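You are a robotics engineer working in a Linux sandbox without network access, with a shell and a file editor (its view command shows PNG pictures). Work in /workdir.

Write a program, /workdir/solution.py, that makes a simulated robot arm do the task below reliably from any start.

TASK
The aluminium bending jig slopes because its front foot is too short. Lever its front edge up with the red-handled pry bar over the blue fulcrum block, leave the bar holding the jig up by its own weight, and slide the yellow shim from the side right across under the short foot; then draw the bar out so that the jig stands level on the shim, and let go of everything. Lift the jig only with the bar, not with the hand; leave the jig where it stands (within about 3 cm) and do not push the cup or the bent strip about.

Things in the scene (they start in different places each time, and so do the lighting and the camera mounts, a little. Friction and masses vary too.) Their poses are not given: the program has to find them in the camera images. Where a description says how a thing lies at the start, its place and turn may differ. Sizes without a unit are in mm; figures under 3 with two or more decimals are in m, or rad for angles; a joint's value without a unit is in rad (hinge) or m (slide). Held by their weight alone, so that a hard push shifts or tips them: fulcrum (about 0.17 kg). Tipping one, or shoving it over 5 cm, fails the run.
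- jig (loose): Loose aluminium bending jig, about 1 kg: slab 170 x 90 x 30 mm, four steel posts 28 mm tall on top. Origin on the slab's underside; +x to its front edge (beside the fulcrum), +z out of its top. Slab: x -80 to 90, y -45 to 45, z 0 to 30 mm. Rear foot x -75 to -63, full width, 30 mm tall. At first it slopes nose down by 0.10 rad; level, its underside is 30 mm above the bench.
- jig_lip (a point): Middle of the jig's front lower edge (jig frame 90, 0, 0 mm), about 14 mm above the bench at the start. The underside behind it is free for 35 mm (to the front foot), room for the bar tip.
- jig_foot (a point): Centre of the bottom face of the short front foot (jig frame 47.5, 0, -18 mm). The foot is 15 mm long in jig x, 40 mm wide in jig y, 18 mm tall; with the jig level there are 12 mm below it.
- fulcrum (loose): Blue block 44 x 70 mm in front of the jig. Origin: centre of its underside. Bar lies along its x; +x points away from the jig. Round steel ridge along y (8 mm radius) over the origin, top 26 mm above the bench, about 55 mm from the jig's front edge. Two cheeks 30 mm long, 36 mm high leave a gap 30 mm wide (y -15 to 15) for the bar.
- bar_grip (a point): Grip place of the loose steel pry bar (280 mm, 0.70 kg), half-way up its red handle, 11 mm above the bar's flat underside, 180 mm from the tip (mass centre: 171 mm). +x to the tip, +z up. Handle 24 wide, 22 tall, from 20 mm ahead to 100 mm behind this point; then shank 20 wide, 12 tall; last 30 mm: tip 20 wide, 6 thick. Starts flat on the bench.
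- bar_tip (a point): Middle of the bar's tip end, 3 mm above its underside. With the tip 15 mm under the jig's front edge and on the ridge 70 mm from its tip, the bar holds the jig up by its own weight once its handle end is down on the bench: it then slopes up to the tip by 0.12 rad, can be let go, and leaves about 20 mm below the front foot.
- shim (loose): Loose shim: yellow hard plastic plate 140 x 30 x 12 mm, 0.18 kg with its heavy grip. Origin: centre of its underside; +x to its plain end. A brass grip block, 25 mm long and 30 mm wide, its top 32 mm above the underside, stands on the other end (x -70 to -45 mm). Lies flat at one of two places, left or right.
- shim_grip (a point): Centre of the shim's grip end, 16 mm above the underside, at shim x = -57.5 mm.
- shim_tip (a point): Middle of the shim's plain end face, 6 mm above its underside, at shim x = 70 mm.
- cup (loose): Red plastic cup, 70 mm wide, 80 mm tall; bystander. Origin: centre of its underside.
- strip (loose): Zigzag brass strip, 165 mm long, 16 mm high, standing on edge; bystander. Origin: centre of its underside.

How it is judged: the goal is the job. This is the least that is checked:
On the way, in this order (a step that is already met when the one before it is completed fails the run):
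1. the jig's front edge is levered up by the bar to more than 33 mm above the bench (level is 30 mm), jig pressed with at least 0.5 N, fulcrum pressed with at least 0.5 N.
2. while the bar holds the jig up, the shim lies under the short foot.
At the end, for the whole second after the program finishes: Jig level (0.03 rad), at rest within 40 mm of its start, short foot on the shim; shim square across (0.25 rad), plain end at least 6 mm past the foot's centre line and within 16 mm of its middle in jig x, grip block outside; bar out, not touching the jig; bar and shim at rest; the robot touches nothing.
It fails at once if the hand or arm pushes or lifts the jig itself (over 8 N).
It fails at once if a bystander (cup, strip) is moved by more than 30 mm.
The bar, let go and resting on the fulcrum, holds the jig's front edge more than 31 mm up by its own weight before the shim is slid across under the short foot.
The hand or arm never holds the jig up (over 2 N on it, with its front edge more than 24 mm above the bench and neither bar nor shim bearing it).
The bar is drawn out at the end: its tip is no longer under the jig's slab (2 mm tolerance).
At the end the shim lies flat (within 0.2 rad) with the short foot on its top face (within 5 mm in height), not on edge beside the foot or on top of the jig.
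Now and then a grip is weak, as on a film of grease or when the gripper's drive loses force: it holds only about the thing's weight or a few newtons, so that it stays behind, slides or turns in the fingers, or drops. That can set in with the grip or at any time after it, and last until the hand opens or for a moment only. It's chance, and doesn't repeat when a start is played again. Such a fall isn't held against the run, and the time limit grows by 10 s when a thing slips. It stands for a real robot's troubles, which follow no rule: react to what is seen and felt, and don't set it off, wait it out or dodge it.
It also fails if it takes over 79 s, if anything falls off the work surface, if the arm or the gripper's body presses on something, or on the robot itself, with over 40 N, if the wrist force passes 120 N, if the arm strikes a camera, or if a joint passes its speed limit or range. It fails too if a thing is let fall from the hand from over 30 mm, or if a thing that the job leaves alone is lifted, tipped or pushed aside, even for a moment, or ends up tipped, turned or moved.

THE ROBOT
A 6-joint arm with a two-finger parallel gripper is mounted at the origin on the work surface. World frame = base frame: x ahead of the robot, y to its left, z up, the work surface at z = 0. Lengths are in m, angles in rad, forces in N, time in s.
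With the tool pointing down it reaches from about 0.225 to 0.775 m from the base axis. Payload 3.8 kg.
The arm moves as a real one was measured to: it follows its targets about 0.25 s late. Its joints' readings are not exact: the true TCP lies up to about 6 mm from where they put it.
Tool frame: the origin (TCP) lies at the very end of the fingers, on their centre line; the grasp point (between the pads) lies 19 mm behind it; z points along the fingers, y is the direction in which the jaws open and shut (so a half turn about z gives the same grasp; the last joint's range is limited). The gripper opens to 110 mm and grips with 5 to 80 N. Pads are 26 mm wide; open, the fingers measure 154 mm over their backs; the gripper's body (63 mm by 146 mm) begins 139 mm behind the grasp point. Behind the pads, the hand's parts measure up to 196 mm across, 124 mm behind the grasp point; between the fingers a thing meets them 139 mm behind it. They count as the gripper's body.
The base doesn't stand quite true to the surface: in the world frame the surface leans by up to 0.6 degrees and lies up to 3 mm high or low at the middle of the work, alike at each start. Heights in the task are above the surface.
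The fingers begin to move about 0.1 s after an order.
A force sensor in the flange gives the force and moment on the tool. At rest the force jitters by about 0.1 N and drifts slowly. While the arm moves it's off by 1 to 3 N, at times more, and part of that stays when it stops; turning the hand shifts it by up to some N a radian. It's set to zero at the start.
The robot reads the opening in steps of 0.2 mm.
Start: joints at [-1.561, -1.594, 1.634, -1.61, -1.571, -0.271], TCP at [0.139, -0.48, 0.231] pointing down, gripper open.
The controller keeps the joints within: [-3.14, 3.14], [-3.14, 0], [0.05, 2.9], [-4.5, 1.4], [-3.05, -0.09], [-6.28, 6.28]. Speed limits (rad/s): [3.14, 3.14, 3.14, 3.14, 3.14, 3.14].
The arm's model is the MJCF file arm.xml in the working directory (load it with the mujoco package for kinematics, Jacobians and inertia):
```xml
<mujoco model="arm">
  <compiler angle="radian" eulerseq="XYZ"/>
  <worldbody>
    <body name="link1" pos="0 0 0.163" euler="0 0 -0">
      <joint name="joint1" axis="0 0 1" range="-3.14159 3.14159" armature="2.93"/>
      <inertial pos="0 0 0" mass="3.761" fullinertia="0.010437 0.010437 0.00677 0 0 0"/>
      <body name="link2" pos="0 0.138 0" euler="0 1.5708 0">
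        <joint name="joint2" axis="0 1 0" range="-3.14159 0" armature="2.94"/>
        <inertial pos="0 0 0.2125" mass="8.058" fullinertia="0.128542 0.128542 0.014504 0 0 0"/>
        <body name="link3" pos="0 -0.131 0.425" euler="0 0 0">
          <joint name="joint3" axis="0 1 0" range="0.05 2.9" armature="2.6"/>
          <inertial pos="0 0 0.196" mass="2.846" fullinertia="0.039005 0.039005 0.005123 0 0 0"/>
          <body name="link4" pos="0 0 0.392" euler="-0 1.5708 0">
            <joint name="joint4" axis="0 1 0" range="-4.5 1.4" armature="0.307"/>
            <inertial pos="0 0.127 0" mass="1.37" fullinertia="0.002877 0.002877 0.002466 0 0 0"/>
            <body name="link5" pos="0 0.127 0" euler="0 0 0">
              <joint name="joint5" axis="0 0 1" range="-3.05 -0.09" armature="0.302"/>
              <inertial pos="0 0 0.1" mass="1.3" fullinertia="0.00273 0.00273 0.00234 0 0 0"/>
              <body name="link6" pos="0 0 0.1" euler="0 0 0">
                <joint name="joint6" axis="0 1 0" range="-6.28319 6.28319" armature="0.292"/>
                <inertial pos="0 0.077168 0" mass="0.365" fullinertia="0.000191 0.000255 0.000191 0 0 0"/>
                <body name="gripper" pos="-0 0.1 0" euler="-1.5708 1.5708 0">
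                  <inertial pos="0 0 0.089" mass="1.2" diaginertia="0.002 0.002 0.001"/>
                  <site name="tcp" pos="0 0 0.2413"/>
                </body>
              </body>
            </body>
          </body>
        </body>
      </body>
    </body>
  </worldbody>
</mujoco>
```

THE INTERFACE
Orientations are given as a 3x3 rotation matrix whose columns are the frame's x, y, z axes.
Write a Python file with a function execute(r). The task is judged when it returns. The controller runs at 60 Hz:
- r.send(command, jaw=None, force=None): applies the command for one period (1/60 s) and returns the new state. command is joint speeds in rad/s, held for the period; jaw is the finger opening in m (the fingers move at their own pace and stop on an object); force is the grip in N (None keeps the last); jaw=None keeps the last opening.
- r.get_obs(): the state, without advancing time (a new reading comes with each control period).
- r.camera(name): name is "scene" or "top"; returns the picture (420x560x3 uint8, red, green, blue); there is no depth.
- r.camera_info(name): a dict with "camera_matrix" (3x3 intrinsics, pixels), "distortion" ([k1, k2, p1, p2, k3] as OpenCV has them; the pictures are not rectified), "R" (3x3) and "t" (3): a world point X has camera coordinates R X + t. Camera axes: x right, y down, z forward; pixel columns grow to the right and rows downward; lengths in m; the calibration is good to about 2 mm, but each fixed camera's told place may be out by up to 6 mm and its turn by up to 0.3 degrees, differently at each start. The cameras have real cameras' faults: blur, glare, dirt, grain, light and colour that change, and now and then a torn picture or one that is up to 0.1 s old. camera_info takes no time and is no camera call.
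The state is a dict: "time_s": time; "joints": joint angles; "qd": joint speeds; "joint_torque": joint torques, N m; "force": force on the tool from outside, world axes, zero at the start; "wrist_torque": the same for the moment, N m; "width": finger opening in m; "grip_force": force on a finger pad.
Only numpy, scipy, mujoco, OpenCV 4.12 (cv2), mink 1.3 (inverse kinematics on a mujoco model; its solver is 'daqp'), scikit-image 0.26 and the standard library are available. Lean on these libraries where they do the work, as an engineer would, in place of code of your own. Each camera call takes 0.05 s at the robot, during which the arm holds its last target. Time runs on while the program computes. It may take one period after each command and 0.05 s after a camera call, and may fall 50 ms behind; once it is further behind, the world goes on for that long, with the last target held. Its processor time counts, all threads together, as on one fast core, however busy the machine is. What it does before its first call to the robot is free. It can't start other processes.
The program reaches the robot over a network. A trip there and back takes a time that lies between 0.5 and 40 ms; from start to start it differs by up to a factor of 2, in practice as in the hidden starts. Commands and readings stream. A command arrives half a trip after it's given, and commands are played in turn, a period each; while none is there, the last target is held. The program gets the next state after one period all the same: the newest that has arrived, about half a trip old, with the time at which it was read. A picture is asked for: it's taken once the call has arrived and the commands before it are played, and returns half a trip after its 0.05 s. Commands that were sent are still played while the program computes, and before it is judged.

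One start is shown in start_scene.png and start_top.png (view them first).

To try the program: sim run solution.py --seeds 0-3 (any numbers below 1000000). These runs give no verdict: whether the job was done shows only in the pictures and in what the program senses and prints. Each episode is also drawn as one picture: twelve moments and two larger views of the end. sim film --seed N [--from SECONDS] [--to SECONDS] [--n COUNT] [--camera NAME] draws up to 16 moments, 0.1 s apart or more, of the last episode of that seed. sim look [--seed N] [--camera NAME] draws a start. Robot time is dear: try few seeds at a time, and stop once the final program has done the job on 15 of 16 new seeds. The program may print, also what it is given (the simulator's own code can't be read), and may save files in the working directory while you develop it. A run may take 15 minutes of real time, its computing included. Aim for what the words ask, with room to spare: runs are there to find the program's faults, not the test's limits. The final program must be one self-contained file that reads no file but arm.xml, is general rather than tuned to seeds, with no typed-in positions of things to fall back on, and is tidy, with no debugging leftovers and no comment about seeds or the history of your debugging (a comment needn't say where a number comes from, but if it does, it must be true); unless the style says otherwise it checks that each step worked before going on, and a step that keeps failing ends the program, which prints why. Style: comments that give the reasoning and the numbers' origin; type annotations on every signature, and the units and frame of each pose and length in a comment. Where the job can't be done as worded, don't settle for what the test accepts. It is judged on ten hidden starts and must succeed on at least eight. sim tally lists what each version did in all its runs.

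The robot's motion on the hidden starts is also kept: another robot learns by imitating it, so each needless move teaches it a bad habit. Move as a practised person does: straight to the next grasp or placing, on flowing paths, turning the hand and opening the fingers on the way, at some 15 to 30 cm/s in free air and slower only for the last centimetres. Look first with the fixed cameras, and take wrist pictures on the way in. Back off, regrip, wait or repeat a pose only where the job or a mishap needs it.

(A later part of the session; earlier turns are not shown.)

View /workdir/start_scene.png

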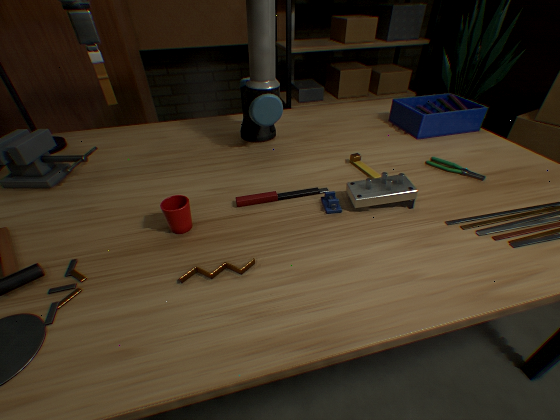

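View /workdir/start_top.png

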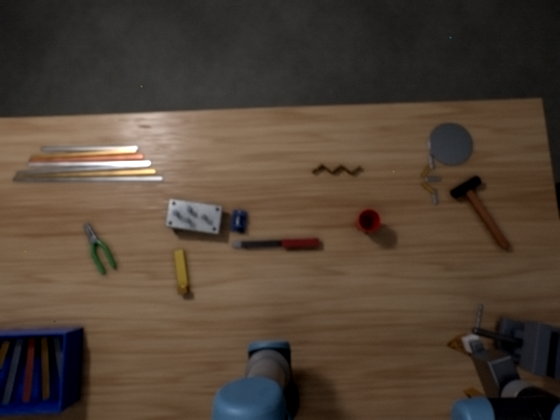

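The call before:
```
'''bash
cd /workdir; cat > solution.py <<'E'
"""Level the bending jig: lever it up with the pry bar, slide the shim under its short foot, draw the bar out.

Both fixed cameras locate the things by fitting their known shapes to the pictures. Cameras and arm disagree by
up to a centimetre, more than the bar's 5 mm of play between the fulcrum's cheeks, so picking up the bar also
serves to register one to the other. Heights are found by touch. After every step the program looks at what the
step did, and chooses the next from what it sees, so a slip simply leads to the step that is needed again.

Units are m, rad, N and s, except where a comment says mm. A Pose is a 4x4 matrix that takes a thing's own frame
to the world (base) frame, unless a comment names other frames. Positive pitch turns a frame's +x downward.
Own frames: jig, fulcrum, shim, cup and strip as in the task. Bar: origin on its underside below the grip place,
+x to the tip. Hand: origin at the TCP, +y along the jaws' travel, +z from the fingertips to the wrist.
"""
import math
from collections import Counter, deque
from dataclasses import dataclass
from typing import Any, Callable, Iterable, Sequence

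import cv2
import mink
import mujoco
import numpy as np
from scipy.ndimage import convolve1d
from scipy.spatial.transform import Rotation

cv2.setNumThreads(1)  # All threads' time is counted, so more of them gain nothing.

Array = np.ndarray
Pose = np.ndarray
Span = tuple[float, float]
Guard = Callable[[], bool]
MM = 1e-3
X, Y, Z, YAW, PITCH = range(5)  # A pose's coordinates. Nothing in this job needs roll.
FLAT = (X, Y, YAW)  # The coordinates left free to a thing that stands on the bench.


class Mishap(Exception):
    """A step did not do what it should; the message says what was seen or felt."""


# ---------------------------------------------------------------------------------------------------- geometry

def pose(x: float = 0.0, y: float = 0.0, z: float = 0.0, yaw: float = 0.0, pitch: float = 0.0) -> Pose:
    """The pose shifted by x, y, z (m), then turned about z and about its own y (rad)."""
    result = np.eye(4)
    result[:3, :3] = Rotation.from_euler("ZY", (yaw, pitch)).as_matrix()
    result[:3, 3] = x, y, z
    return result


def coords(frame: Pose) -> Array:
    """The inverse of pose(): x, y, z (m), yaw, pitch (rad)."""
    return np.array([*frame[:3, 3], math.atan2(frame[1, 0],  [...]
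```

    weights = np.hanning(periods + 2)[1:-1]
    return weights / weights.sum()


def sample(start: Array, legs: Iterable[Leg]) -> Array:
    """The hand's world coordinates at each period, along straight legs from the coordinates `start`."""
    path = [start]
    for frame, speed in legs:
        change = coords(frame) - path[-1]
        change[YAW] = math.remainder(change[YAW], 2 * math.pi)
        length = max(np.linalg.norm(change[:3]), TURN_RADIUS * np.abs(change[3:]).max())
        path.extend(np.linspace(path[-1], path[-1] + change, math.ceil(length / speed / PERIOD) + 1)[1:])
    return np.array(path)


def finger_corners(opening: float, side: int, height: float) -> Array:
    """The outline (m, hand frame) of one finger at a height (m) above its tip; it widens towards the body."""
    half, back = 14 + 50 * height, 16 + 200 * height  # mm
    return grid((-half, half), side * (opening / MM / 2 + np.array([0, back])), height / MM)


class Arm:
    """Plays queued straight legs through a moving average, which rounds their corners and eases start and stop."""
    SMOOTHING = hann(19)
    GIVE = 0.0004  # m/s of rise for each N too much
    GIVE_RANGE = 0.005  # m; more than any error of the geometry

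    def __init__(self, robot: Any) -> None:
        self.robot = robot
        self.model = mujoco.MjModel.from_xml_path("arm.xml")
        self.data = mujoco.MjData(self.model)
        self.state = robot.get_obs()
        self.target = mink.Configuration(self.model, self.state["joints"])
        self.task = mink.FrameTask("tcp", "site", position_cost=1.0, orientation_cost=1.0)
        self.flip = np.diag([-1.0, 1.0, -1.0, 1.0])  # the tool frame in the hand frame, and the reverse
        self.end = coords(self.hand())  # where the queued path ends (world coordinates)
        self.queue: deque[Array] = deque()
        self.recent = deque([self.end] * len(self.SMOOTHING), len(self.SMOOTHING))
        self.wrenches: deque[Array] = deque(maxlen=60)
        self.jaw, self.grip = self.state["width"], 40.0  # m, N
        self.support: float | None = None  # if set, the upward force on the tool (N) that the hand gives way to
        self.rise = 0.0  # how far it has given way (m, world z)

    def hand(self) -> Pose:
        """The hand's world pose by the joints' readings."""
        self.data.qpos[:] = self.state["joints"]
        mujoco.mj_kinematics(self.model, self.data)
        tool, site = np.eye(4), self.data.site("tcp")
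        tool[:3, :3], tool[:3, 3] = site.xmat.reshape(3, 3), site.xpos
        return tool @ self.flip

    def hulls(self) -> list[Array]:
        """Sets of world points (m) whose convex hulls cover the links and the hand."""
        hand, opening = self.hand(), self.state["width"]
        ball = np.vstack([np.insert(disc(0.07), axis, 0.0, axis=1) for axis in range(3)])
        joints = self.data.xpos[1:]
        links = [np.vstack([a + ball, b + ball]) for a, b in zip(joints, joints[1:])]
        body = np.vstack([grid((-34, 34), (-80, 80), height) for height in (140, 242)])
        fingers = [np.vstack([finger_corners(opening, side, height) for height in (0.0, 0.14)]) for side in (-1, 1)]
        return links + [carry(hand, points) for points in (body, *fingers)]

    def wrench(self, periods: int = 4) -> Array:
        """Force (N) and moment about the flange (N m) on the tool, world axes, averaged over the last periods."""
        return np.mean(list(self.wrenches)[-periods:], 0)

    def add(self, *legs: Leg) -> None:
        """Extend the queued path."""
        path = sample(self.end, legs)
        self.queue.extend(path[1:])
        self.end = path[-1]

    def tick(self, top_speed: float = 2.0) -> None:
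        """Play one period, with no joint faster than `top_speed` (rad/s)."""
        self.recent.append(self.queue.popleft() if self.queue else self.end)
        if self.support is not None:
            self.rise += self.GIVE * PERIOD * (self.wrench(2)[Z] - self.support)
            self.rise = min(max(self.rise, -self.GIVE_RANGE), self.GIVE_RANGE)
        goal = self.SMOOTHING @ np.array(self.recent)
        goal[Z] += self.rise
        before = self.target.q
        self.task.set_target(mink.SE3.from_matrix(pose(*goal) @ self.flip))
        speeds = mink.solve_ik(self.target, [self.task], PERIOD, "daqp", damping=1e-5)
        speeds /= max(1.0, np.abs(speeds).max() / top_speed)
        self.target.update(before + speeds * PERIOD)
        self.state = self.robot.send(speeds, jaw=self.jaw, force=self.grip)
        self.wrenches.append(np.r_[self.state["force"], self.state["wrist_torque"]])

    def play(self, guard: Guard | None = None, within: float | None = 0.0015) -> bool:
        """Play the path until the hand is `within` that distance (m) of its end; True if `guard` cut in first.

        With `within` None it returns while the hand is still moving, so that more path can follow without a stop.
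        """
        overtime = 0
        while overtime < 45:  # The smoothing and the arm's lag have run out by then.
            if not self.queue:
                miss = coords(self.hand())[:3] - self.end[:3] - (0, 0, self.rise)
                if within is None or (overtime > len(self.SMOOTHING) and np.linalg.norm(miss) < within):
                    break
                overtime += 1
            self.tick()
            if guard is not None and guard():
                return True
        return False

    def halt(self) -> None:
        """Stop at a contact. The target runs ahead of the lagging arm, so it is taken back to where the hand is."""
        self.queue.clear()
        self.support, self.rise = None, 0.0
        self.end = sample(self.end, [(self.hand(), FAST)])[-1]
        self.recent.extend([self.end] * len(self.SMOOTHING))
        for _ in range(4):
            self.tick(top_speed=0.4)

    def work_jaw(self, opening: float, grip: float) -> None:
        """Order an opening (m) with a grip (N), and wait until the fingers have stopped."""
        self.jaw, self.grip = opening, grip
        widths = []
        while len(widths) < 14 or (abs(widths[-1] - widths[-4]) > 0.0005 and len(widths) < 60):
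            self.tick()
            widths.append(self.state["width"])


# ---------------------------------------------------------------------------------------------------- clearance

# Points along the lower edges of the things that are carried (m, own frames).
UNDERSIDES = {"bar": grid(np.linspace(-100, 180, 29), (-12, 12)), "shim": grid(np.linspace(-70, 70, 12), (-15, 15))}
# The hand in a thing's frame as it holds it. The fingertips stay far enough above the bench for the arm's errors.
GRASPS = {"bar": pose(z=0.008), "shim": pose(x=-0.0575, z=0.011)}
WIDTHS = {"bar": 0.024, "shim": 0.030}  # m
WIDE, NARROW = 0.034, 0.020  # m of opening beyond that width: before the cameras are registered, and after


def finger_points(opening: float) -> Array:
    """Points (m, hand frame) on both fingers, up to the height of the tallest thing."""
    return np.vstack([finger_corners(opening, side, height) for side in (-1, 1) for height in (0.0, 0.035, 0.07)])


def clearance(points: Array, things: dict[str, Pose], skip: Sequence[str] = ()) -> Array:
    """For each set of world points (m; sets x points x 3), the least distance (m) to a thing; negative inside one."""
    least = np.full(len(points), np.inf)
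    for name, frame in things.items():
        for centre, half in SHAPES[name].boxes if name not in skip else ():
            beyond = np.abs(carry(np.linalg.inv(frame @ centre), points)) - half
            distance = np.linalg.norm(beyond.clip(0), axis=-1) + beyond.max(-1).clip(None, 0)
            least = np.minimum(least, distance.min(-1))
    return least


def sweep(path: Array, points: Array) -> Array:
    """Points (m) of a moving frame, in the world at each of its world coordinates: sets x points x 3."""
    turns = Rotation.from_euler("ZY", path[:, 3:]).as_matrix()
    return points @ turns.transpose(0, 2, 1) + path[:, None, :3]


def route(start: Array, goal: Pose, points: Array, things: dict[str, Pose], leave: float, arrive: float) -> list[Leg]:
    """The shortest low way for the hand from the world coordinates `start` to above the world pose `goal`.

    It rises by at least `leave` and ends at least `arrive` above the goal (m). It goes higher, or bows to one
    side, only as needed to keep `points` (m, hand frame) 15 mm off the things, and low so that a drop does no harm.
    """
    end = sample(start, [(goal, FAST)])[-1]
    travel = end[:2] - start[:2]
    sideways = np.array([-travel[Y], travel[X], 0, 0, 0]) / max(np.linalg.norm(travel), 1e-6)
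    options = []
    for height in 0.0, 0.04, 0.06, 0.08, 0.105, 0.13:
        first, last = start.copy(), end.copy()
        first[Z], last[Z] = max(start[Z] + leave, height), max(end[Z] + arrive, height)
        for bow in 0.0, -0.05, 0.05, -0.1, 0.1:
            corners = [start, first, (first + last) / 2 + bow * sideways, last, end]
            length = np.linalg.norm(np.diff(corners, axis=0)[:, :3], axis=1).sum()
            legs = [(pose(*corner), speed) for corner, speed in zip(corners[1:], (0.12, FAST, FAST, BRISK))]
            options.append((length + 0.2 * abs(bow) + 0.01 * height, legs))
    margin = min(0.015, clearance(sweep(np.array([start, end]), points), things).min() - 0.002)
    best, best_room = options[0][1], -np.inf
    for _, legs in sorted(options, key=lambda option: option[0]):
        # The smoothing and the arm's own lag together round the corners like an average over 0.55 s.
        path = convolve1d(sample(start, legs), hann(33), axis=0, mode="nearest")[::4]
        room = clearance(sweep(path, points), things).min()
        if room > best_room:
            best, best_room = legs, room
        if room >= margin:
            break
    return best[:-1]


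def free_place(name: str, wish: Pose, things: dict[str, Pose], keep_out: Array | None = None) -> Pose:
    """The world pose flat on the bench, nearest to `wish`, with room for a thing and the fingers that hold it.

    `keep_out` are world points (m) of which it must stay clear as well.
    """
    x, y, _, yaw, _ = coords(wish)
    steps = np.arange(-0.24, 0.25, 0.02)
    places = np.array([(x + dx, y + dy, 0, yaw, 0) for dx in steps for dy in steps])
    reach = np.hypot(places[:, X], places[:, Y])
    places = places[(reach > 0.33) & (reach < 0.72) & (np.abs(places[:, Y]) < 0.4)]
    places = places[np.argsort(np.hypot(places[:, X] - x, places[:, Y] - y))]
    points = np.vstack([UNDERSIDES[name], carry(GRASPS[name], finger_points(WIDTHS[name] + WIDE))])
    for batch in np.array_split(places, 12):
        for place in batch[clearance(sweep(batch, points), things, [name]) > 0.02]:
            if keep_out is None or clearance(keep_out[None], {name: pose(*place)})[0] > 0.04:
                return pose(*place)
    raise Mishap(f"there is no free place for the {name}")


# ----------------------------------------------------------------------------------------------------- the lever

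@dataclass(frozen=True)
class Lever:
    """Poses of the bar in the fulcrum. `base` is the world pose on the bench below the ridge, +x towards the jig."""
    base: Pose

    def lip_distance(self, jig: Pose) -> float:
        """How far (m) the jig's front edge is from the ridge, along the bar."""
        lip = seen_from(self.base, jig @ pose(*LIP))
        return float(lip[X, 3] + lip[Y, 3] * lip[Y, X] / lip[X, X])

    def by_tip(self, distance: float, height: float, pitch: float) -> Pose:
        """The bar with its tip's lower edge `distance` beyond the ridge and `height` above the bench (m)."""
        return self.base @ pose(distance, 0, height, 0, pitch) @ pose(-BAR_TIP)

    def on_ridge(self, level_arm: float, pitch: float, gap: float = 0.0) -> Pose:
        """The bar rolled to a pitch, `gap` above the ridge, which when level it meets `level_arm` from its tip (m)."""
        arm = level_arm - RIDGE_RADIUS * pitch
        return self.base @ pose(z=RIDGE_Z, pitch=pitch) @ pose(arm - BAR_TIP, 0, RIDGE_RADIUS + gap)


# At this pitch (rad), a tip that meets the bench just under the lip clears both lip and ridge by 7 mm.
ENTRY_PITCH = 0.55
# The tip goes this far under the lip (m). Deeper, the jig would begin to outweigh the handle; less, and the tip
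# might lose the lip, which draws back by 5 mm as it rises.
BITE = 0.014


def seat(distance: float) -> tuple[float, float, float]:
    """For a tip on the bench `distance` (m) beyond the ridge: the pitch at which the bar meets the ridge, its
    level arm (m), and the pitch at which its handle's end then comes down on the bench."""
    low = math.atan2(RIDGE_Z, distance) + math.asin(RIDGE_RADIUS / math.hypot(distance, RIDGE_Z))
    level_arm = distance * math.cos(low) + RIDGE_Z * math.sin(low) + RIDGE_RADIUS * low
    return low, level_arm, -math.asin((RIDGE_Z + RIDGE_RADIUS) / (BAR_TIP - BAR_END - level_arm))


def choose_swing(things: dict[str, Pose], skip: Sequence[str] = ()) -> tuple[float, float, Array]:
    """The least yaw (rad) of the bar in the fulcrum's gap that brings handle and fingers down on a clear bench.

    Returns it, the room (m) that it leaves, and world points (m) of the bar and fingers when they are down.
    """
    points = np.vstack([UNDERSIDES["bar"], carry(GRASPS["bar"], finger_points(WIDTHS["bar"] + NARROW))])
    swings = np.array(sorted(np.linspace(-0.26, 0.26, 27), key=abs))  # Beyond 0.28 rad it jams between the cheeks.
    levers = [Lever(things["fulcrum"] @ pose(yaw=math.pi + swing)) for swing in swings]
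    _, level_arm, high = seat(levers[0].lip_distance(things["jig"]) + BITE)
    swept = np.array([carry(lever.on_ridge(level_arm, high), points) for lever in levers])
    room = clearance(swept, things, ["jig", "fulcrum", "bar", *skip])
    best = np.argmax(room.clip(None, 0.008))
    return float(swings[best]), float(room[best]), swept[best]


# ------------------------------------------------------------------------------------------------------ the job

class Job:
    """The steps of the job, and the world poses of the things as last seen or placed."""
    GRIPS = {"bar": 70.0, "shim": 40.0}  # N; the bar is held hard because its tip has a long lever on the pads
    SEEN = 0.7  # the share of a thing's main paint that must show its tint for a fit to be believed
    ATTEMPTS = 4

    def __init__(self, robot: Any) -> None:
        self.robot, self.arm = robot, Arm(robot)
        self.lookout = self.arm.hand()  # At its start the arm hides nothing from the cameras.
        # The blur was estimated from edges in the pictures.
        self.cameras = {name: Camera(robot.camera_info(name), blur) for name, blur in (("top", 1.1), ("scene", 0.55))}
        self.things: dict[str, Pose] = {}
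        self.registered = False
        self.held: str | None = None
        self.grasp = np.eye(4)  # the hand in the held thing's frame
        self.empty = np.zeros(6)  # the wrench that the empty hand last felt (N, N m, world axes)

    # Looking.

    def look(self, names: Sequence[str] = ("top", "scene"), shots: int = 1) -> list[View]:
        """Take pictures; the median of three is free of torn ones and most of the grain."""
        pictures = [np.sort([self.robot.camera(name) for _ in range(shots)], 0)[shots // 2] for name in names]
        self.arm.state = self.robot.get_obs()
        hulls = self.arm.hulls()
        return [View(self.cameras[name], picture, hulls) for name, picture in zip(names, pictures)]

    def search(self, views: list[View]) -> dict[str, list[tuple[float, Pose]]]:
        """Look for every thing all over the bench: each view's score and world pose for it."""
        finds: dict[str, list[tuple[float, Pose]]] = {name: [] for name in SHAPES}
        for view in views:
            found: dict[str, Pose] = {}
            for name in SHAPES:
                score, found[name] = view.find(name, found)
                finds[name].append((score, found[name]))
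                if name == "jig":
                    found[name] = found[name] @ pose(z=0.022)  # the slab's height half-way along it
        return finds

    def choose(self, finds: dict[str, list[tuple[float, Pose]]]) -> None:
        """Take the top camera's finds, which suffer least from parallax, unless it sees a thing much worse."""
        for name, ((top_score, top), (scene_score, scene)) in finds.items():
            if max(top_score, scene_score) < 0.3:
                raise Mishap(f"the {name} is nowhere to be seen")
            self.things[name] = top if top_score > 0.4 * scene_score else scene
        jig, fulcrum = self.things["jig"], self.things["fulcrum"]
        if seen_from(jig, fulcrum)[X, 3] < 0:  # The jig looks the same both ways round; its front faces the fulcrum.
            jig = jig @ pose(2 * STENCILS["jig"].anchor, yaw=math.pi)
        self.things["jig"] = tilted("jig", jig @ pose(0.005), JIG_DOWN)  # The slope puts its top 5 mm forward.
        self.things["fulcrum"] = pose(*fulcrum[:3, 3], coords(jig)[YAW])

    def survey(self) -> None:
        """Find everything at the start, and register the cameras to each other where bar and fulcrum lie."""
        views = self.look(shots=3)
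        finds = self.search(views)
        self.choose(finds)
        top, scene = (view.camera for view in views)
        scene.centre += np.median([(finds[name][0][1] - finds[name][1][1])[:3, 3]
                                   for name in ("fulcrum", "bar", "shim")], 0).clip(-0.025, 0.025)
        self.things["jig"] = fit("jig", [self.things["jig"]], views[:1], self.things)[0]
        gaps = []
        for name in "fulcrum", "bar":
            pair = [fit(name, [self.things[name]], [view], self.things)[0] for view in views]
            gaps.append((pair[0] - pair[1])[:3, 3])
            self.things[name] = pair[0]
        scene.centre += np.mean(gaps, 0)
        for name in "jig", "fulcrum", "bar", "shim", "strip":
            self.things[name] = fit(name, [self.things[name]], views, self.things)[0]
        # Neither camera's told place is better than the other's, so the truth is likeliest half-way between.
        self.shift_world((Camera(self.robot.camera_info("scene"), 0.0).centre - scene.centre) / 2)

    def shift_world(self, shift: Array) -> None:
        """Move all that the cameras have seen, and they with it, by `shift` (m, world)."""
        for camera in self.cameras.values():
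            camera.centre += shift
        self.things = {name: pose(*shift) @ frame for name, frame in self.things.items()}

    def track(self, name: str, views: list[View], also: Sequence[Pose] = ()) -> bool:
        """Update a thing that should be where it was left, or at a world pose in `also`; False if it is not there."""
        guesses, free = [self.things[name], *also], FLAT
        if name == "jig":
            guesses = [tilted(name, guess, pitch) for guess in guesses for pitch in (JIG_UP, 0.0, JIG_DOWN)]
        if name in ("jig", "bar"):
            free = (*FLAT, PITCH)
        frame, share = fit(name, guesses, views, self.things, free)
        if share >= self.SEEN:
            self.things[name] = frame
        return share >= self.SEEN

    def resurvey(self) -> None:
        """After a mishap, move the arm out of the cameras' way and find everything again."""
        self.arm.add(*self.way(self.lookout, 0.04, 0.0), (self.lookout, FAST))
        self.arm.play(within=0.01)
        views, before = self.look(shots=3), dict(self.things)
        self.choose(self.search(views))
        self.things.update(cup=before["cup"], strip=before["strip"])
        for name in "jig", "fulcrum", "shim":
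            if not self.track(name, views, [before[name]]):
                self.things[name] = before[name]
        # A fallen bar may lie with either end up on something.
        found = self.things["bar"]
        guesses = [found @ pose(z=z, pitch=pitch) for z, pitch in ((0, 0), (0.012, -0.12), (0.025, -0.25),
                                                                   (0.025, 0.14), (0.06, 0.33))]
        bar, share = fit("bar", guesses, views, self.things, range(5))
        if share < self.SEEN:
            raise Mishap("the bar cannot be made out")
        ends = carry(bar, [(BAR_END, 0, 0), (BAR_TIP, 0, 0)])[:, Z]
        self.things["bar"] = tilted("bar", bar, 0.0) if ends.max() < 0.005 else bar

    # The state of the job.

    def jig_pitch(self) -> float:
        """The jig's pitch (rad): positive nose down."""
        return float(coords(self.things["jig"])[PITCH])

    def shim_at(self, depth: float) -> Pose:
        """The shim's world pose in line with the short foot, plain end `depth` (m) past the foot's centre line."""
        foot = tilted("jig", self.things["jig"], 0.0) @ pose(FOOT_X, 0, -0.030)
        side = -np.sign(seen_from(foot, np.eye(4))[Y, 3])  # from the robot's side; the other is out of reach
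        return foot @ pose(yaw=side * math.pi / 2) @ pose(depth - SHIM_TIP)

    def shim_in_place(self) -> bool:
        """Whether the shim lies right across under the short foot, well inside the task's limits."""
        x, y, _, yaw, _ = coords(seen_from(self.shim_at(0.0) @ pose(SHIM_TIP), self.things["shim"] @ pose(SHIM_TIP)))
        return bool(0.018 < x < 0.065 and abs(y) < 0.011 and abs(yaw) < 0.17)

    def overlap(self, name: str, tip: float) -> float:
        """How far (m) the point `tip` along a thing's x is in under the jig's slab; negative if it is outside."""
        x, y, z = carry(seen_from(self.things["jig"], self.things[name]), (tip, 0, 0))
        return float(min(LIP[X] - x, x + 0.080, JIG_HALF_WIDTH - abs(y))) if z < 0.01 else -1.0

    # Handling.

    def hand_for(self, frame: Pose) -> Pose:
        """The hand's world pose that puts the held thing at the world pose `frame`."""
        return frame @ self.grasp

    def held_pose(self) -> Pose:
        """The held thing's world pose by the joints' readings."""
        return self.arm.hand() @ np.linalg.inv(self.grasp)

    def way(self, goal: Pose, leave: float, arrive: float) -> list[Leg]:
        """route() from the end of the queued path, for the hand with what it holds."""
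        points = finger_points(WIDTHS[self.held] if self.held else self.arm.jaw)
        if self.held:
            points = np.vstack([points, carry(np.linalg.inv(self.grasp), UNDERSIDES[self.held])])
        others = {name: frame for name, frame in self.things.items() if name != self.held}
        return route(self.arm.end, goal, points, others, leave, arrive)

    def watch(self) -> bool:
        """The guard of every move: raises if the hand loses its thing or runs into something."""
        if self.held and self.arm.state["width"] < WIDTHS[self.held] - 0.008:
            raise Mishap(f"the {self.held} slipped out of the fingers")
        if np.linalg.norm((self.arm.wrench() - self.empty)[:3]) > 28.0:
            self.arm.halt()
            raise Mishap("the hand ran into something")
        return False

    def pushed_up(self, force: float) -> Guard:
        """A guard that also cuts in once the upward force on the hand is `force` (N) above the empty hand's."""
        return lambda: self.watch() or self.arm.wrench(3)[Z] - self.empty[Z] > force

    def reach_for(self, name: str) -> None:
        """Bring the open fingers round a thing."""
        arm, goal = self.arm, self.things[name] @ GRASPS[name]
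        arm.jaw = WIDTHS[name] + (NARROW if self.registered else WIDE)
        if np.linalg.norm(goal[:3, 3] - arm.end[:3]) > 0.008:
            others = {other: frame for other, frame in self.things.items() if other != name}
            arm.add(*route(arm.end, goal, finger_points(arm.jaw), others, 0.045 * (arm.end[Z] < 0.04), 0.055),
                    (pose(z=0.012) @ goal, BRISK))
        arm.add((goal, SLOW))
        if arm.play(self.pushed_up(9.0)):
            arm.halt()
            raise Mishap(f"the fingers came down on something beside the {name}")
        self.empty = arm.wrench(6)

    def close_on(self, name: str) -> None:
        """Grip the thing between the fingers, which centre it and turn it square to them."""
        self.arm.work_jaw(0.0, self.GRIPS[name])
        x, _, z, _, pitch = coords(seen_from(self.things[name], self.arm.hand()))
        self.held, self.grasp = name, pose(x, 0, z, 0, pitch)
        if not -0.005 < self.arm.state["width"] - WIDTHS[name] < 0.003:  # The pads give by up to 3 mm.
            raise Mishap(f"the fingers did not close properly on the {name}")
        if self.arm.state["grip_force"] < self.GRIPS[name] / 2:
            raise Mishap(f"the grip on the {name} is weak")

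    def let_go(self) -> None:
        """Open the fingers, and note where the thing was left."""
        name, self.held = self.held, None
        self.things[name] = self.held_pose()
        self.arm.work_jaw(WIDTHS[name] + NARROW, self.GRIPS[name])
        self.empty = self.arm.wrench(6)

    def set_down(self, place: Pose) -> None:
        """Lower the held thing from above the world pose `place` until the bench bears it, and let go."""
        arm, name = self.arm, self.held
        arm.add((self.hand_for(pose(z=0.005) @ place), SLOW), (self.hand_for(pose(z=-0.006) @ place), 0.012))
        arm.play(lambda: self.watch() or (self.held_pose()[Z, 3] < 0.012 and self.pushed_up(1.5)()))
        arm.halt()
        self.let_go()
        self.things[name] = tilted(name, self.things[name], 0.0)

    def put_aside(self, wish: Pose, leave: float, keep_out: Array | None = None) -> None:
        """Carry the held thing to the free place nearest the world pose `wish`, rising by `leave` (m) first."""
        place = free_place(self.held, wish, self.things, keep_out)
        self.arm.add(*self.way(self.hand_for(place), leave, 0.025), (self.hand_for(pose(z=0.02) @ place), BRISK))
        self.set_down(place)

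    # The steps.

    def clear_shim(self) -> None:
        """Move the shim from where the bar's handle has to come down, as near to its slot as there is room."""
        self.reach_for("shim")
        self.close_on("shim")
        self.put_aside(self.shim_at(-0.09), 0.02, choose_swing(self.things, ["shim"])[2])

    def register_across(self) -> None:
        """The closed fingers have centred the bar, so where the cameras now see it shows their error across it."""
        expected = tilted("bar", self.held_pose(), 0.0)
        guesses = [expected @ pose(y=y) for y in (-0.008, 0.0, 0.008)]
        seen, share = fit("bar", guesses, self.look(), self.things, (X, Y))
        along, across = seen_from(expected, seen)[:2, 3]
        if share < self.SEEN or abs(across) > 0.02:
            raise Mishap("the bar is not seen between the fingers")
        self.grasp = pose(-along) @ self.grasp
        self.shift_world(-across * expected[:3, Y])

    def register_along(self) -> float:
        """Weigh the bar (N) as it rises straight up. Its moment shows where along it the hand really is."""
        arm, start, wrenches = self.arm, self.arm.hand(), []

        def weighing() -> bool:
            moved = (arm.hand() - start)[:3, 3]
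            if moved[Z] > 0.003:
                wrenches.append(arm.wrenches[-1] - self.empty)
            return self.watch() or moved[Z] > 0.022

        arm.play(weighing)
        wrench = np.median(wrenches, 0)
        weight = -wrench[Z]
        if weight < 3.5:  # half of what it should be
            raise Mishap("the bar did not come up with the hand")
        error = BAR_MASS_CENTRE - wrench[3:] @ start[:3, Y] / weight - self.grasp[X, 3]
        if abs(error) < 0.016:
            self.grasp = pose(error) @ self.grasp
            self.shift_world(-error * start[:3, X])
            self.registered = True
        return weight

    def free_tip(self) -> None:
        """If the held bar's tip is under the jig, let the jig down by raising the handle, then draw the tip out."""
        arm, bar, overlap = self.arm, self.held_pose(), self.overlap("bar", BAR_TIP)
        if overlap < -0.015:
            return
        pitch = coords(bar)[PITCH]
        lever = Lever(pose(*self.things["fulcrum"][:3, 3], coords(bar)[YAW]))
        along, across, above = -carry(np.linalg.inv(bar), carry(lever.base, (0, 0, RIDGE_Z)))
        if abs(across) < 0.015 and abs(above - RIDGE_RADIUS) < 0.006:
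            lever = Lever(lever.base @ pose(0, across, above - RIDGE_RADIUS))
            level_arm = BAR_TIP + along + RIDGE_RADIUS * pitch
            # On the shim the lip stays 30 mm up and is 5 mm clear at 0.2 rad; else the tip must go down to the bench.
            last = 0.2 if self.shim_in_place() else math.asin(0.026 / level_arm)
            for step in np.linspace(0, 1, 9)[1:]:
                bar = lever.on_ridge(level_arm, pitch + (last - pitch) * step, 0.003 * max(0.0, 2 * step - 1))
                arm.add((self.hand_for(bar), SLOW))
            arm.support = self.empty[Z] - 4.0
            arm.play(lambda: self.watch() or coords(arm.hand())[PITCH] > 0.0, within=None)
            arm.support = None
        arm.add((self.hand_for(bar @ pose(-overlap - 0.022, 0, 0.002)), SLOW))

    def lever_up(self) -> None:
        """Take the bar, put its tip under the jig over the fulcrum, press the handle down and leave it there."""
        arm = self.arm
        self.reach_for("bar")
        self.close_on("bar")
        on_bench = abs(coords(self.things["bar"])[[Z, PITCH]]).max() < 0.004 and self.overlap("bar", BAR_TIP) < -0.015
        if on_bench:
            self.register_across()
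        else:
            self.free_tip()

        def entry(height: float) -> Pose:
            """The bar on its way in along its own length, with its tip at a height (m) above the bench."""
            lever = Lever(self.things["fulcrum"] @ pose(yaw=math.pi))
            distance = lever.lip_distance(self.things["jig"]) + 0.001 - height / math.tan(ENTRY_PITCH)
            return lever.by_tip(distance, height, ENTRY_PITCH)

        aim = self.hand_for(entry(0.052))  # The tip is then 16 mm above the cheeks.
        arm.add(*self.way(aim, 0.05, 0.0), (aim, BRISK))
        if on_bench:
            self.register_along()
        arm.play(self.watch, within=0.002)
        self.check_grasp()
        self.touch_down(entry)
        self.press_down()
        self.let_go()
        views = self.look(["scene"])
        left = self.things["bar"]
        if not (self.track("jig", views) and self.track("bar", views)):
            raise Mishap("jig and bar are not seen where they were left")
        if np.linalg.norm((left - self.things["bar"])[:3, 3]) < 0.004:
            self.things["bar"] = left  # The arm knows better than one camera where it left it.
        if self.jig_pitch() > JIG_UP / 2:
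            raise Mishap("the bar does not hold the jig up")

    def check_grasp(self) -> None:
        """See that the bar has not slid or turned in the fingers on the way."""
        expected = self.held_pose()
        seen, share = fit("bar", [expected], self.look(["scene"]), self.things, (Y, Z, PITCH))
        x, _, z, _, pitch = coords(seen_from(expected, seen))
        if share < self.SEEN or math.hypot(x, z) > 0.007 or abs(pitch) > 0.035:
            raise Mishap("the bar has moved in the fingers")

    def touch_down(self, entry: Callable[[float], Pose]) -> None:
        """Feed the bar through the gap until its tip meets the bench, which corrects its height in the hand."""
        arm, start = self.arm, self.arm.wrench(8)
        arm.add(*((self.hand_for(entry(height)), speed) for height, speed in ((0.040, SLOW), (0.008, SLOW),
                                                                              (-0.007, CREEP))))

        def touched() -> bool:
            change = arm.wrench(2) - start
            return self.watch() or change[Z] > 3.0 or np.linalg.norm(change[3:]) > 0.2

        found = arm.play(touched)
        arm.halt()
        height = carry(self.held_pose(), (BAR_TIP, 0, 0))[Z]
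        if not found or height > 0.007:
            arm.add((self.hand_for(entry(0.052)), SLOW))
            arm.play(self.watch, within=None)
            raise Mishap("the bar's tip did not get down to the bench")
        self.grasp = seen_from(pose(z=-height) @ self.held_pose(), arm.hand())

    def press_down(self) -> None:
        """Slide the tip in along the bench until the bar lies on the ridge, then roll it over the ridge."""
        arm = self.arm
        swing = choose_swing(self.things)[0]
        start = Lever(self.things["fulcrum"] @ pose(yaw=math.pi))
        lever = Lever(start.base @ pose(yaw=swing))
        near = carry(seen_from(start.base, self.held_pose()), (BAR_TIP, 0, 0))[X]
        far = lever.lip_distance(self.things["jig"]) + BITE
        low, level_arm, high = seat(far)
        for step in np.linspace(0, 1, 6)[1:]:
            swung = Lever(start.base @ pose(yaw=swing * step))
            bar = swung.by_tip(near + (far - near) * step, 0.001, ENTRY_PITCH + (low - ENTRY_PITCH) * step)
            arm.add((self.hand_for(bar), 0.05))
        for pitch in np.linspace(low, high + 0.03, 11)[1:]:
            arm.add((self.hand_for(lever.on_ridge(level_arm, pitch)), 0.06))
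        arm.add((self.hand_for(lever.on_ridge(level_arm, high - 0.015)), 0.014))
        # While the hand bears 4 N of the bar's 7 N, the ridge bears the rest and the jig, and the pads hardly any
        # moment. Giving way to that force keeps the bar on the ridge whatever the errors of the geometry.
        arm.play(lambda: self.watch() or coords(arm.hand())[PITCH] < low - 0.04)
        arm.support = self.empty[Z] - 4.0
        arm.play(lambda: self.watch() or coords(arm.hand())[PITCH] < high + 0.05)
        arm.support = None
        arm.play(self.pushed_up(1.0))
        arm.halt()

    def slide_shim(self) -> None:
        """Take the shim and slide it in under the short foot until it sticks out on the far side."""
        arm = self.arm
        self.reach_for("shim")
        self.close_on("shim")
        # It goes in half-way up the 8 mm of play under the foot, and ends 15 mm beyond the foot's far side.
        before, home = (pose(z=0.0035) @ self.shim_at(depth) for depth in (-0.075, 0.035))
        if self.overlap("shim", SHIM_TIP) < -0.01:
            arm.add(*self.way(self.hand_for(before), 0.02, 0.012), (self.hand_for(before), BRISK))
        arm.add((self.hand_for(home), 0.1))
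        self.set_down(self.shim_at(0.035))

    def draw_bar(self) -> None:
        """Check the shim, let the jig down on it, and lay the bar on the bench."""
        self.reach_for("bar")
        if not self.track("shim", self.look()):
            raise Mishap("the shim is not seen where it was left")
        if not self.shim_in_place():
            raise Mishap("the shim is not right under the foot")
        self.close_on("bar")
        self.free_tip()
        self.put_aside(self.things["bar"] @ pose(-0.11), 0.02)
        if not self.track("jig", self.look(["scene"])):
            raise Mishap("the jig is not seen where it was left")

    def recover(self) -> None:
        """Put down what is still in the hand, and find out how things now lie."""
        arm = self.arm
        arm.queue.clear()
        arm.end, arm.support = arm.recent[-1], None
        if self.held and arm.state["width"] > WIDTHS[self.held] - 0.008 and self.held_pose()[Z, 3] > 0.02:
            try:
                self.put_aside(self.held_pose(), 0.0)
            except Mishap as mishap:
                print(f"While putting it down, {mishap}.")
                arm.queue.clear()
                arm.end = arm.recent[-1]
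        if self.held:
            self.let_go()
        self.resurvey()

    def next_step(self) -> Callable[[], None] | None:
        """The step that the things' poses call for; None once the job is done."""
        bar_under = self.overlap("bar", BAR_TIP) > -0.008
        if bar_under and self.jig_pitch() < JIG_UP / 2:
            return self.draw_bar if self.shim_in_place() else self.slide_shim
        if self.shim_in_place() and abs(self.jig_pitch()) < 0.035:
            return self.draw_bar if bar_under else None
        if choose_swing(self.things)[1] < min(0.008, choose_swing(self.things, ["shim"])[1]):
            return self.clear_shim
        return self.lever_up

    def run(self) -> None:
        """Do the job; raises a Mishap if a step keeps failing."""
        self.survey()
        attempts: Counter[str] = Counter()
        while (step := self.next_step()) is not None:
            attempts[step.__name__] += 1
            if attempts[step.__name__] > self.ATTEMPTS:
                raise Mishap(f"{step.__name__} failed {self.ATTEMPTS} times")
            try:
                step()
            except Mishap as mishap:
                print(f"At {self.arm.state['time_s']:.1f} s, in {step.__name__}: {mishap}.")
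                self.recover()
        if self.arm.end[Z] < 0.05:
            self.arm.add((pose(z=0.07) @ pose(*self.arm.end), BRISK))
            self.arm.play(within=0.005)


def execute(r: Any) -> None:
    """Do the job with the robot `r`, and print how it ended."""
    job = Job(r)
    try:
        job.run()
        print(f"Done: the jig stands on the shim, pitched by {job.jig_pitch():.3f} rad.")
    except Mishap as mishap:
        print(f"Gave up: {mishap}.")
E
cat > dev/off.py <<'E'
import sys;sys.path.insert(0,'.')
import pickle,time,numpy as np,cv2
import solution as S
from solution import *
from multiprocessing import Pool
class Fake:
    def __init__(s,d): s.d=d; s.n={'top':0,'scene':0}
    def get_obs(s): return s.d['obs']
    def camera_info(s,n): return s.d['info'][n]
    def camera(s,n): s.n[n]+=1; return s.d[n][(s.n[n]-1)%3]
def one(s):
    d=pickle.load(open(f'data/s{s}.pkl','rb')); j=Job(Fake(d)); t0=time.process_time()
    sh=[]; f0=S.fit
    def f(*a,**k):
        o=f0(*a,**k); sh.append(round(o[1],2)); return o
    S.fit=f; j.survey(); S.fit=f0; t=time.process_time()-t0; T=j.things
    L=Lever(T['fulcrum']@pose(yaw=np.pi)); sw=choose_swing(T); sw2=choose_swing(T,['shim'])
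    txt='%2d t=%.2f D=%.1f lat=%5.1f dyaw=%5.2f swing %5.2f room %5.1f | %5.2f %5.1f %s'%(s,t,L.lip_distance(T['jig'])*1e3,seen_from(T['jig'],T['fulcrum'])[1,3]*1e3,coords(seen_from(T['jig'],T['fulcrum']))[3],sw[0],sw[1]*1e3,sw2[0],sw2[1]*1e3,j.next_step().__name__)+str(sh)
    k=2; im=cv2.resize(d['top'][0],None,fx=k,fy=k,interpolation=cv2.INTER_CUBIC); c=j.cameras['top']
    for n,F in T.items():
        for _,_,cs,_ in SHAPES[n].solids: cv2.polylines(im,[cv2.convexHull((((c.project(carry(F,SHAPES[n].corners[cs]))+.5)*k-.5)*16).astype(np.int32))],True,(0,255,0),1,cv2.LINE_AA,4)
    for p in (c.project(sw[2][sw[2][:,2]<.04])+.5)*k: cv2.circle(im,tuple(p.astype(int).tolist()),1,(255,0,255),-1)
    im=im[250:580,270:870].copy(); cv2.putText(im,str(s),(5,20),0,.7,(255,255,255),2)
    return txt,im,T
if __name__=='__main__':
    with Pool(4) as p: o=p.map(one,range(48))
    for t in o: print(t[0])
    pickle.dump([t[2] for t in o],open('/tmp/things.pkl','wb'))
    for h in range(4): cv2.imwrite(f'pics/o{h}.png',np.vstack([np.hstack([t[1] for t in o[h*12+i*3:h*12+i*3+3]]) for i in range(4)])[...,::-1])
E
export OMP_NUM_THREADS=1 OPENBLAS_NUM_THREADS=1; python dev/off.py
```

```text
 0 t=1.13 D=54.7 lat= -6.3 dyaw=-0.03 swing -0.14 room  -5.1 |  0.00  72.6 clear_shim[1.0, 1.0, 0.96, 1.0, 0.98, 0.99, 0.97, 0.99, 0.96, 0.96]
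 1 t=0.98 D=56.9 lat=  2.2 dyaw= 0.01 swing  0.26 room   3.3 |  0.26   3.3 lever_up[1.0, 0.97, 0.96, 1.0, 0.98, 1.0, 0.96, 1.0, 0.96, 0.99]
 2 t=1.03 D=54.5 lat=  5.6 dyaw= 0.03 swing  0.00 room 101.2 |  0.00 101.2 lever_up[1.0, 0.8, 0.49, 1.0, 0.99, 0.97, 0.59, 1.0, 0.96, 0.99]
 3 t=1.23 D=57.0 lat=  7.3 dyaw= 0.03 swing  0.00 room  35.2 |  0.00  35.2 lever_up[1.0, 1.0, 0.79, 1.0, 0.99, 0.98, 0.86, 0.99, 0.8, 0.94]
 4 t=0.94 D=55.1 lat=  7.8 dyaw= 0.03 swing  0.00 room  68.4 |  0.00  68.4 lever_up[1.0, 0.99, 0.88, 1.0, 1.0, 0.99, 0.91, 1.0, 0.83, 0.97]
 5 t=1.03 D=58.7 lat=  8.8 dyaw= 0.05 swing  0.00 room  48.9 |  0.00  82.1 lever_up[1.0, 1.0, 0.99, 1.0, 0.98, 1.0, 0.99, 1.0, 1.0, 0.99]
 6 t=1.14 D=52.7 lat=  3.9 dyaw= 0.02 swing  0.00 room 150.8 |  0.00 150.8 lever_up[1.0, 0.98, 0.9, 1.0, 0.92, 0.99, 0.93, 0.96, 0.94, 0.95]
 7 t=0.98 D=57.1 lat= -8.6 dyaw=-0.05 swing  0.00 room  77.6 |  0.00  77.6 lever_up[1.0, 0.99, 0.92, 1.0, 0.99, 1.0, 0.94, 0.99, 0.75, 0.98]
 8 t=0.97 D=52.2 lat=  6.5 dyaw= 0.02 swing  0.00 room 109.3 |  0.00 109.3 lever_up[1.0, 0.83, 0.85, 1.0, 0.97, 0.99, 0.83, 0.99, 0.76, 0.96]
 9 t=1.12 D=53.3 lat=-13.3 dyaw=-0.06 swing -0.02 room   8.7 | -0.02   8.7 lever_up[1.0, 1.0, 0.94, 1.0, 1.0, 0.98, 0.96, 1.0, 0.97, 1.0]
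10 t=0.93 D=55.5 lat= -0.8 dyaw=-0.04 swing  0.00 room  52.8 |  0.00  52.8 lever_up[1.0, 1.0, 0.96, 1.0, 0.97, 1.0, 0.97, 0.98, 0.79, 0.94]
11 t=1.13 D=57.6 lat=  4.7 dyaw= 0.04 swing  0.00 room 121.7 |  0.00 212.9 lever_up[1.0, 1.0, 0.89, 1.0, 0.97, 1.0, 0.94, 0.98, 0.85, 1.0]
12 t=1.03 D=55.5 lat=  7.1 dyaw= 0.04 swing  0.00 room  55.2 |  0.00  67.3 lever_up[1.0, 0.89, 0.94, 1.0, 0.98, 1.0, 0.92, 0.99, 0.96, 0.95]
13 t=0.97 D=59.1 lat=  4.6 dyaw= 0.04 swing  0.00 room 121.8 |  0.00 121.8 lever_up[1.0, 0.99, 0.9, 1.0, 0.97, 0.98, 0.93, 0.99, 0.98, 1.0]
14 t=0.89 D=54.6 lat= -3.9 dyaw=-0.03 swing -0.04 room   9.4 | -0.04   9.4 lever_up[1.0, 0.99, 0.98, 1.0, 0.99, 0.99, 0.98, 0.99, 0.86, 0.97]
15 t=0.96 D=55.4 lat=  4.5 dyaw=-0.01 swing  0.00 room 142.2 |  0.00 142.2 lever_up[1.0, 0.99, 0.94, 1.0, 0.98, 1.0, 0.96, 1.0, 0.9, 0.98]
16 t=1.20 D=54.4 lat= -2.2 dyaw=-0.04 swing  0.00 room  70.6 |  0.00  70.6 lever_up[1.0, 0.95, 0.96, 1.0, 0.95, 1.0, 0.95, 0.98, 0.98, 0.99]
17 t=1.10 D=58.0 lat=  1.4 dyaw=-0.01 swing  0.00 room  12.6 |  0.00  12.6 lever_up[1.0, 1.0, 0.92, 1.0, 0.95, 0.99, 0.94, 0.97, 0.84, 0.94]
18 t=1.09 D=49.9 lat= -1.0 dyaw=-0.01 swing  0.00 room 104.2 |  0.00 104.2 lever_up[1.0, 0.95, 0.87, 1.0, 0.98, 1.0, 0.9, 0.98, 0.83, 0.98]
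19 t=1.01 D=56.8 lat= -1.9 dyaw=-0.02 swing  0.00 room 116.2 |  0.00 116.2 lever_up[1.0, 0.97, 0.85, 1.0, 0.95, 0.99, 0.9, 0.97, 0.59, 0.96]
20 t=0.96 D=55.7 lat= -1.8 dyaw=-0.06 swing  0.00 room  93.9 |  0.00  93.9 lever_up[1.0, 1.0, 0.66, 1.0, 0.98, 0.96, 0.76, 1.0, 0.94, 0.97]
21 t=1.08 D=55.3 lat=  3.2 dyaw= 0.05 swing  0.00 room  78.3 |  0.00  78.3 lever_up[1.0, 0.99, 0.95, 1.0, 0.93, 0.99, 0.96, 0.97, 0.93, 1.0]
22 t=1.31 D=57.8 lat= -7.6 dyaw=-0.03 swing  0.00 room  28.8 |  0.00  28.8 lever_up[1.0, 0.99, 0.37, 0.91, 0.99, 0.98, 0.56, 0.98, 0.64, 0.95]
23 t=1.13 D=54.0 lat=  2.9 dyaw= 0.02 swing  0.00 room 104.7 |  0.00 104.7 lever_up[1.0, 0.76, 0.79, 1.0, 0.94, 0.99, 0.77, 0.97, 0.94, 0.96]
24 t=0.83 D=53.6 lat=  7.3 dyaw= 0.05 swing  0.00 room 119.7 |  0.00 119.7 lever_up[1.0, 1.0, 0.88, 1.0, 0.96, 1.0, 0.92, 0.99, 0.94, 1.0]
25 t=1.08 D=58.8 lat= -2.7 dyaw=-0.05 swing  0.00 room 152.4 |  0.00 152.4 lever_up[1.0, 0.99, 0.98, 1.0, 0.97, 1.0, 0.99, 0.98, 0.97, 0.54]
26 t=0.92 D=51.7 lat=  6.7 dyaw= 0.03 swing  0.00 room  36.5 |  0.00  36.5 lever_up[1.0, 1.0, 0.95, 1.0, 0.96, 0.99, 0.96, 0.98, 0.89, 0.97]
27 t=0.99 D=50.7 lat=  4.3 dyaw= 0.02 swing  0.00 room 110.4 |  0.00 110.4 lever_up[1.0, 0.94, 0.67, 1.0, 0.97, 0.86, 0.76, 0.99, 0.97, 0.98]
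28 t=1.00 D=59.6 lat= -3.8 dyaw=-0.06 swing  0.00 room 139.9 |  0.00 139.9 lever_up[1.0, 0.78, 0.8, 1.0, 0.96, 0.95, 0.79, 0.98, 0.94, 0.99]
29 t=0.68 D=58.0 lat=  8.8 dyaw= 0.02 swing  0.00 room  65.9 |  0.00  65.9 lever_up[1.0, 0.87, 0.96, 1.0, 0.91, 1.0, 0.92, 0.95, 0.99, 0.42]
30 t=0.92 D=52.3 lat=  2.8 dyaw= 0.05 swing  0.00 room  50.4 |  0.00 174.0 lever_up[1.0, 1.0, 0.99, 1.0, 0.97, 1.0, 0.99, 0.99, 0.99, 0.94]
31 t=0.95 D=54.0 lat= 11.1 dyaw= 0.03 swing  0.00 room  51.5 |  0.00  51.5 lever_up[1.0, 0.99, 0.91, 1.0, 0.98, 0.99, 0.94, 1.0, 0.8, 0.93]
32 t=0.66 D=54.5 lat= -7.5 dyaw=-0.02 swing  0.00 room  56.1 |  0.00  56.1 lever_up[1.0, 1.0, 0.99, 1.0, 0.97, 1.0, 0.99, 0.98, 0.87, 0.96]
33 t=0.92 D=54.8 lat=  2.2 dyaw=-0.01 swing  0.00 room  53.3 |  0.00  53.3 lever_up[1.0, 1.0, 0.93, 1.0, 1.0, 1.0, 0.95, 1.0, 0.76, 0.99]
34 t=1.24 D=56.0 lat= -7.3 dyaw=-0.05 swing  0.00 room  65.7 |  0.00  65.7 lever_up[1.0, 0.78, 0.18, 1.0, 1.0, 0.99, 0.42, 1.0, 0.77, 0.98]
35 t=0.86 D=58.8 lat= -2.3 dyaw=-0.05 swing  0.24 room   4.5 |  0.24   4.5 lever_up[1.0, 0.98, 0.95, 1.0, 0.94, 0.99, 0.95, 0.97, 0.85, 0.94]
36 t=0.93 D=53.6 lat= -5.2 dyaw=-0.06 swing  0.00 room 131.0 |  0.00 131.0 lever_up[1.0, 1.0, 0.92, 1.0, 0.99, 0.98, 0.94, 0.99, 0.96, 0.99]
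37 t=0.97 D=56.9 lat=  9.2 dyaw= 0.04 swing  0.00 room 134.7 |  0.00 134.7 lever_up[1.0, 0.97, 0.76, 1.0, 0.95, 0.98, 0.84, 0.96, 0.95, 0.88]
38 t=0.80 D=51.7 lat=  2.0 dyaw=-0.02 swing  0.00 room 109.2 |  0.00 109.2 lever_up[1.0, 0.96, 0.98, 1.0, 0.93, 1.0, 0.97, 0.96, 0.83, 1.0]
39 t=0.93 D=54.9 lat=  2.7 dyaw= 0.03 swing  0.00 room 181.0 |  0.00 181.0 lever_up[1.0, 0.8, 0.92, 1.0, 0.96, 1.0, 0.88, 0.98, 0.73, 0.74]
40 t=1.07 D=54.3 lat= -0.1 dyaw= 0.02 swing  0.00 room 155.7 |  0.00 155.7 lever_up[1.0, 0.98, 0.42, 1.0, 1.0, 0.99, 0.63, 1.0, 0.96, 0.98]
41 t=0.89 D=53.2 lat=  0.9 dyaw=-0.02 swing  0.00 room  26.1 |  0.00  26.1 lever_up[1.0, 0.93, 0.87, 1.0, 0.97, 0.99, 0.89, 0.98, 0.94, 1.0]
42 t=1.02 D=59.0 lat=-10.5 dyaw=-0.04 swing  0.00 room  65.4 |  0.00  65.4 lever_up[1.0, 0.89, 0.93, 1.0, 1.0, 0.99, 0.92, 1.0, 0.86, 1.0]
43 t=0.78 D=55.5 lat=  7.4 dyaw= 0.02 swing  0.00 room  54.8 |  0.00  54.8 lever_up[1.0, 1.0, 0.93, 1.0, 0.98, 1.0, 0.96, 0.99, 0.93, 1.0]
44 t=0.82 D=56.6 lat= -0.3 dyaw= 0.01 swing  0.00 room  31.4 |  0.00  31.4 lever_up[1.0, 1.0, 0.37, 1.0, 1.0, 0.99, 0.58, 1.0, 0.96, 1.0]
45 t=0.88 D=55.5 lat= -3.0 dyaw=-0.01 swing -0.16 room   8.3 | -0.16   8.3 lever_up[1.0, 0.99, 0.9, 1.0, 0.99, 0.98, 0.92, 0.99, 0.76, 0.97]
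46 t=0.99 D=51.7 lat=  2.5 dyaw=-0.05 swing  0.00 room  74.0 |  0.00  75.0 lever_up[1.0, 0.95, 0.81, 1.0, 0.98, 0.99, 0.86, 1.0, 0.95, 0.92]
47 t=0.95 D=51.4 lat= -1.9 dyaw=-0.03 swing  0.00 room  36.9 |  0.00  36.9 lever_up[1.0, 0.9, 0.83, 1.0, 0.98, 0.92, 0.85, 1.0, 0.92, 0.99]
```

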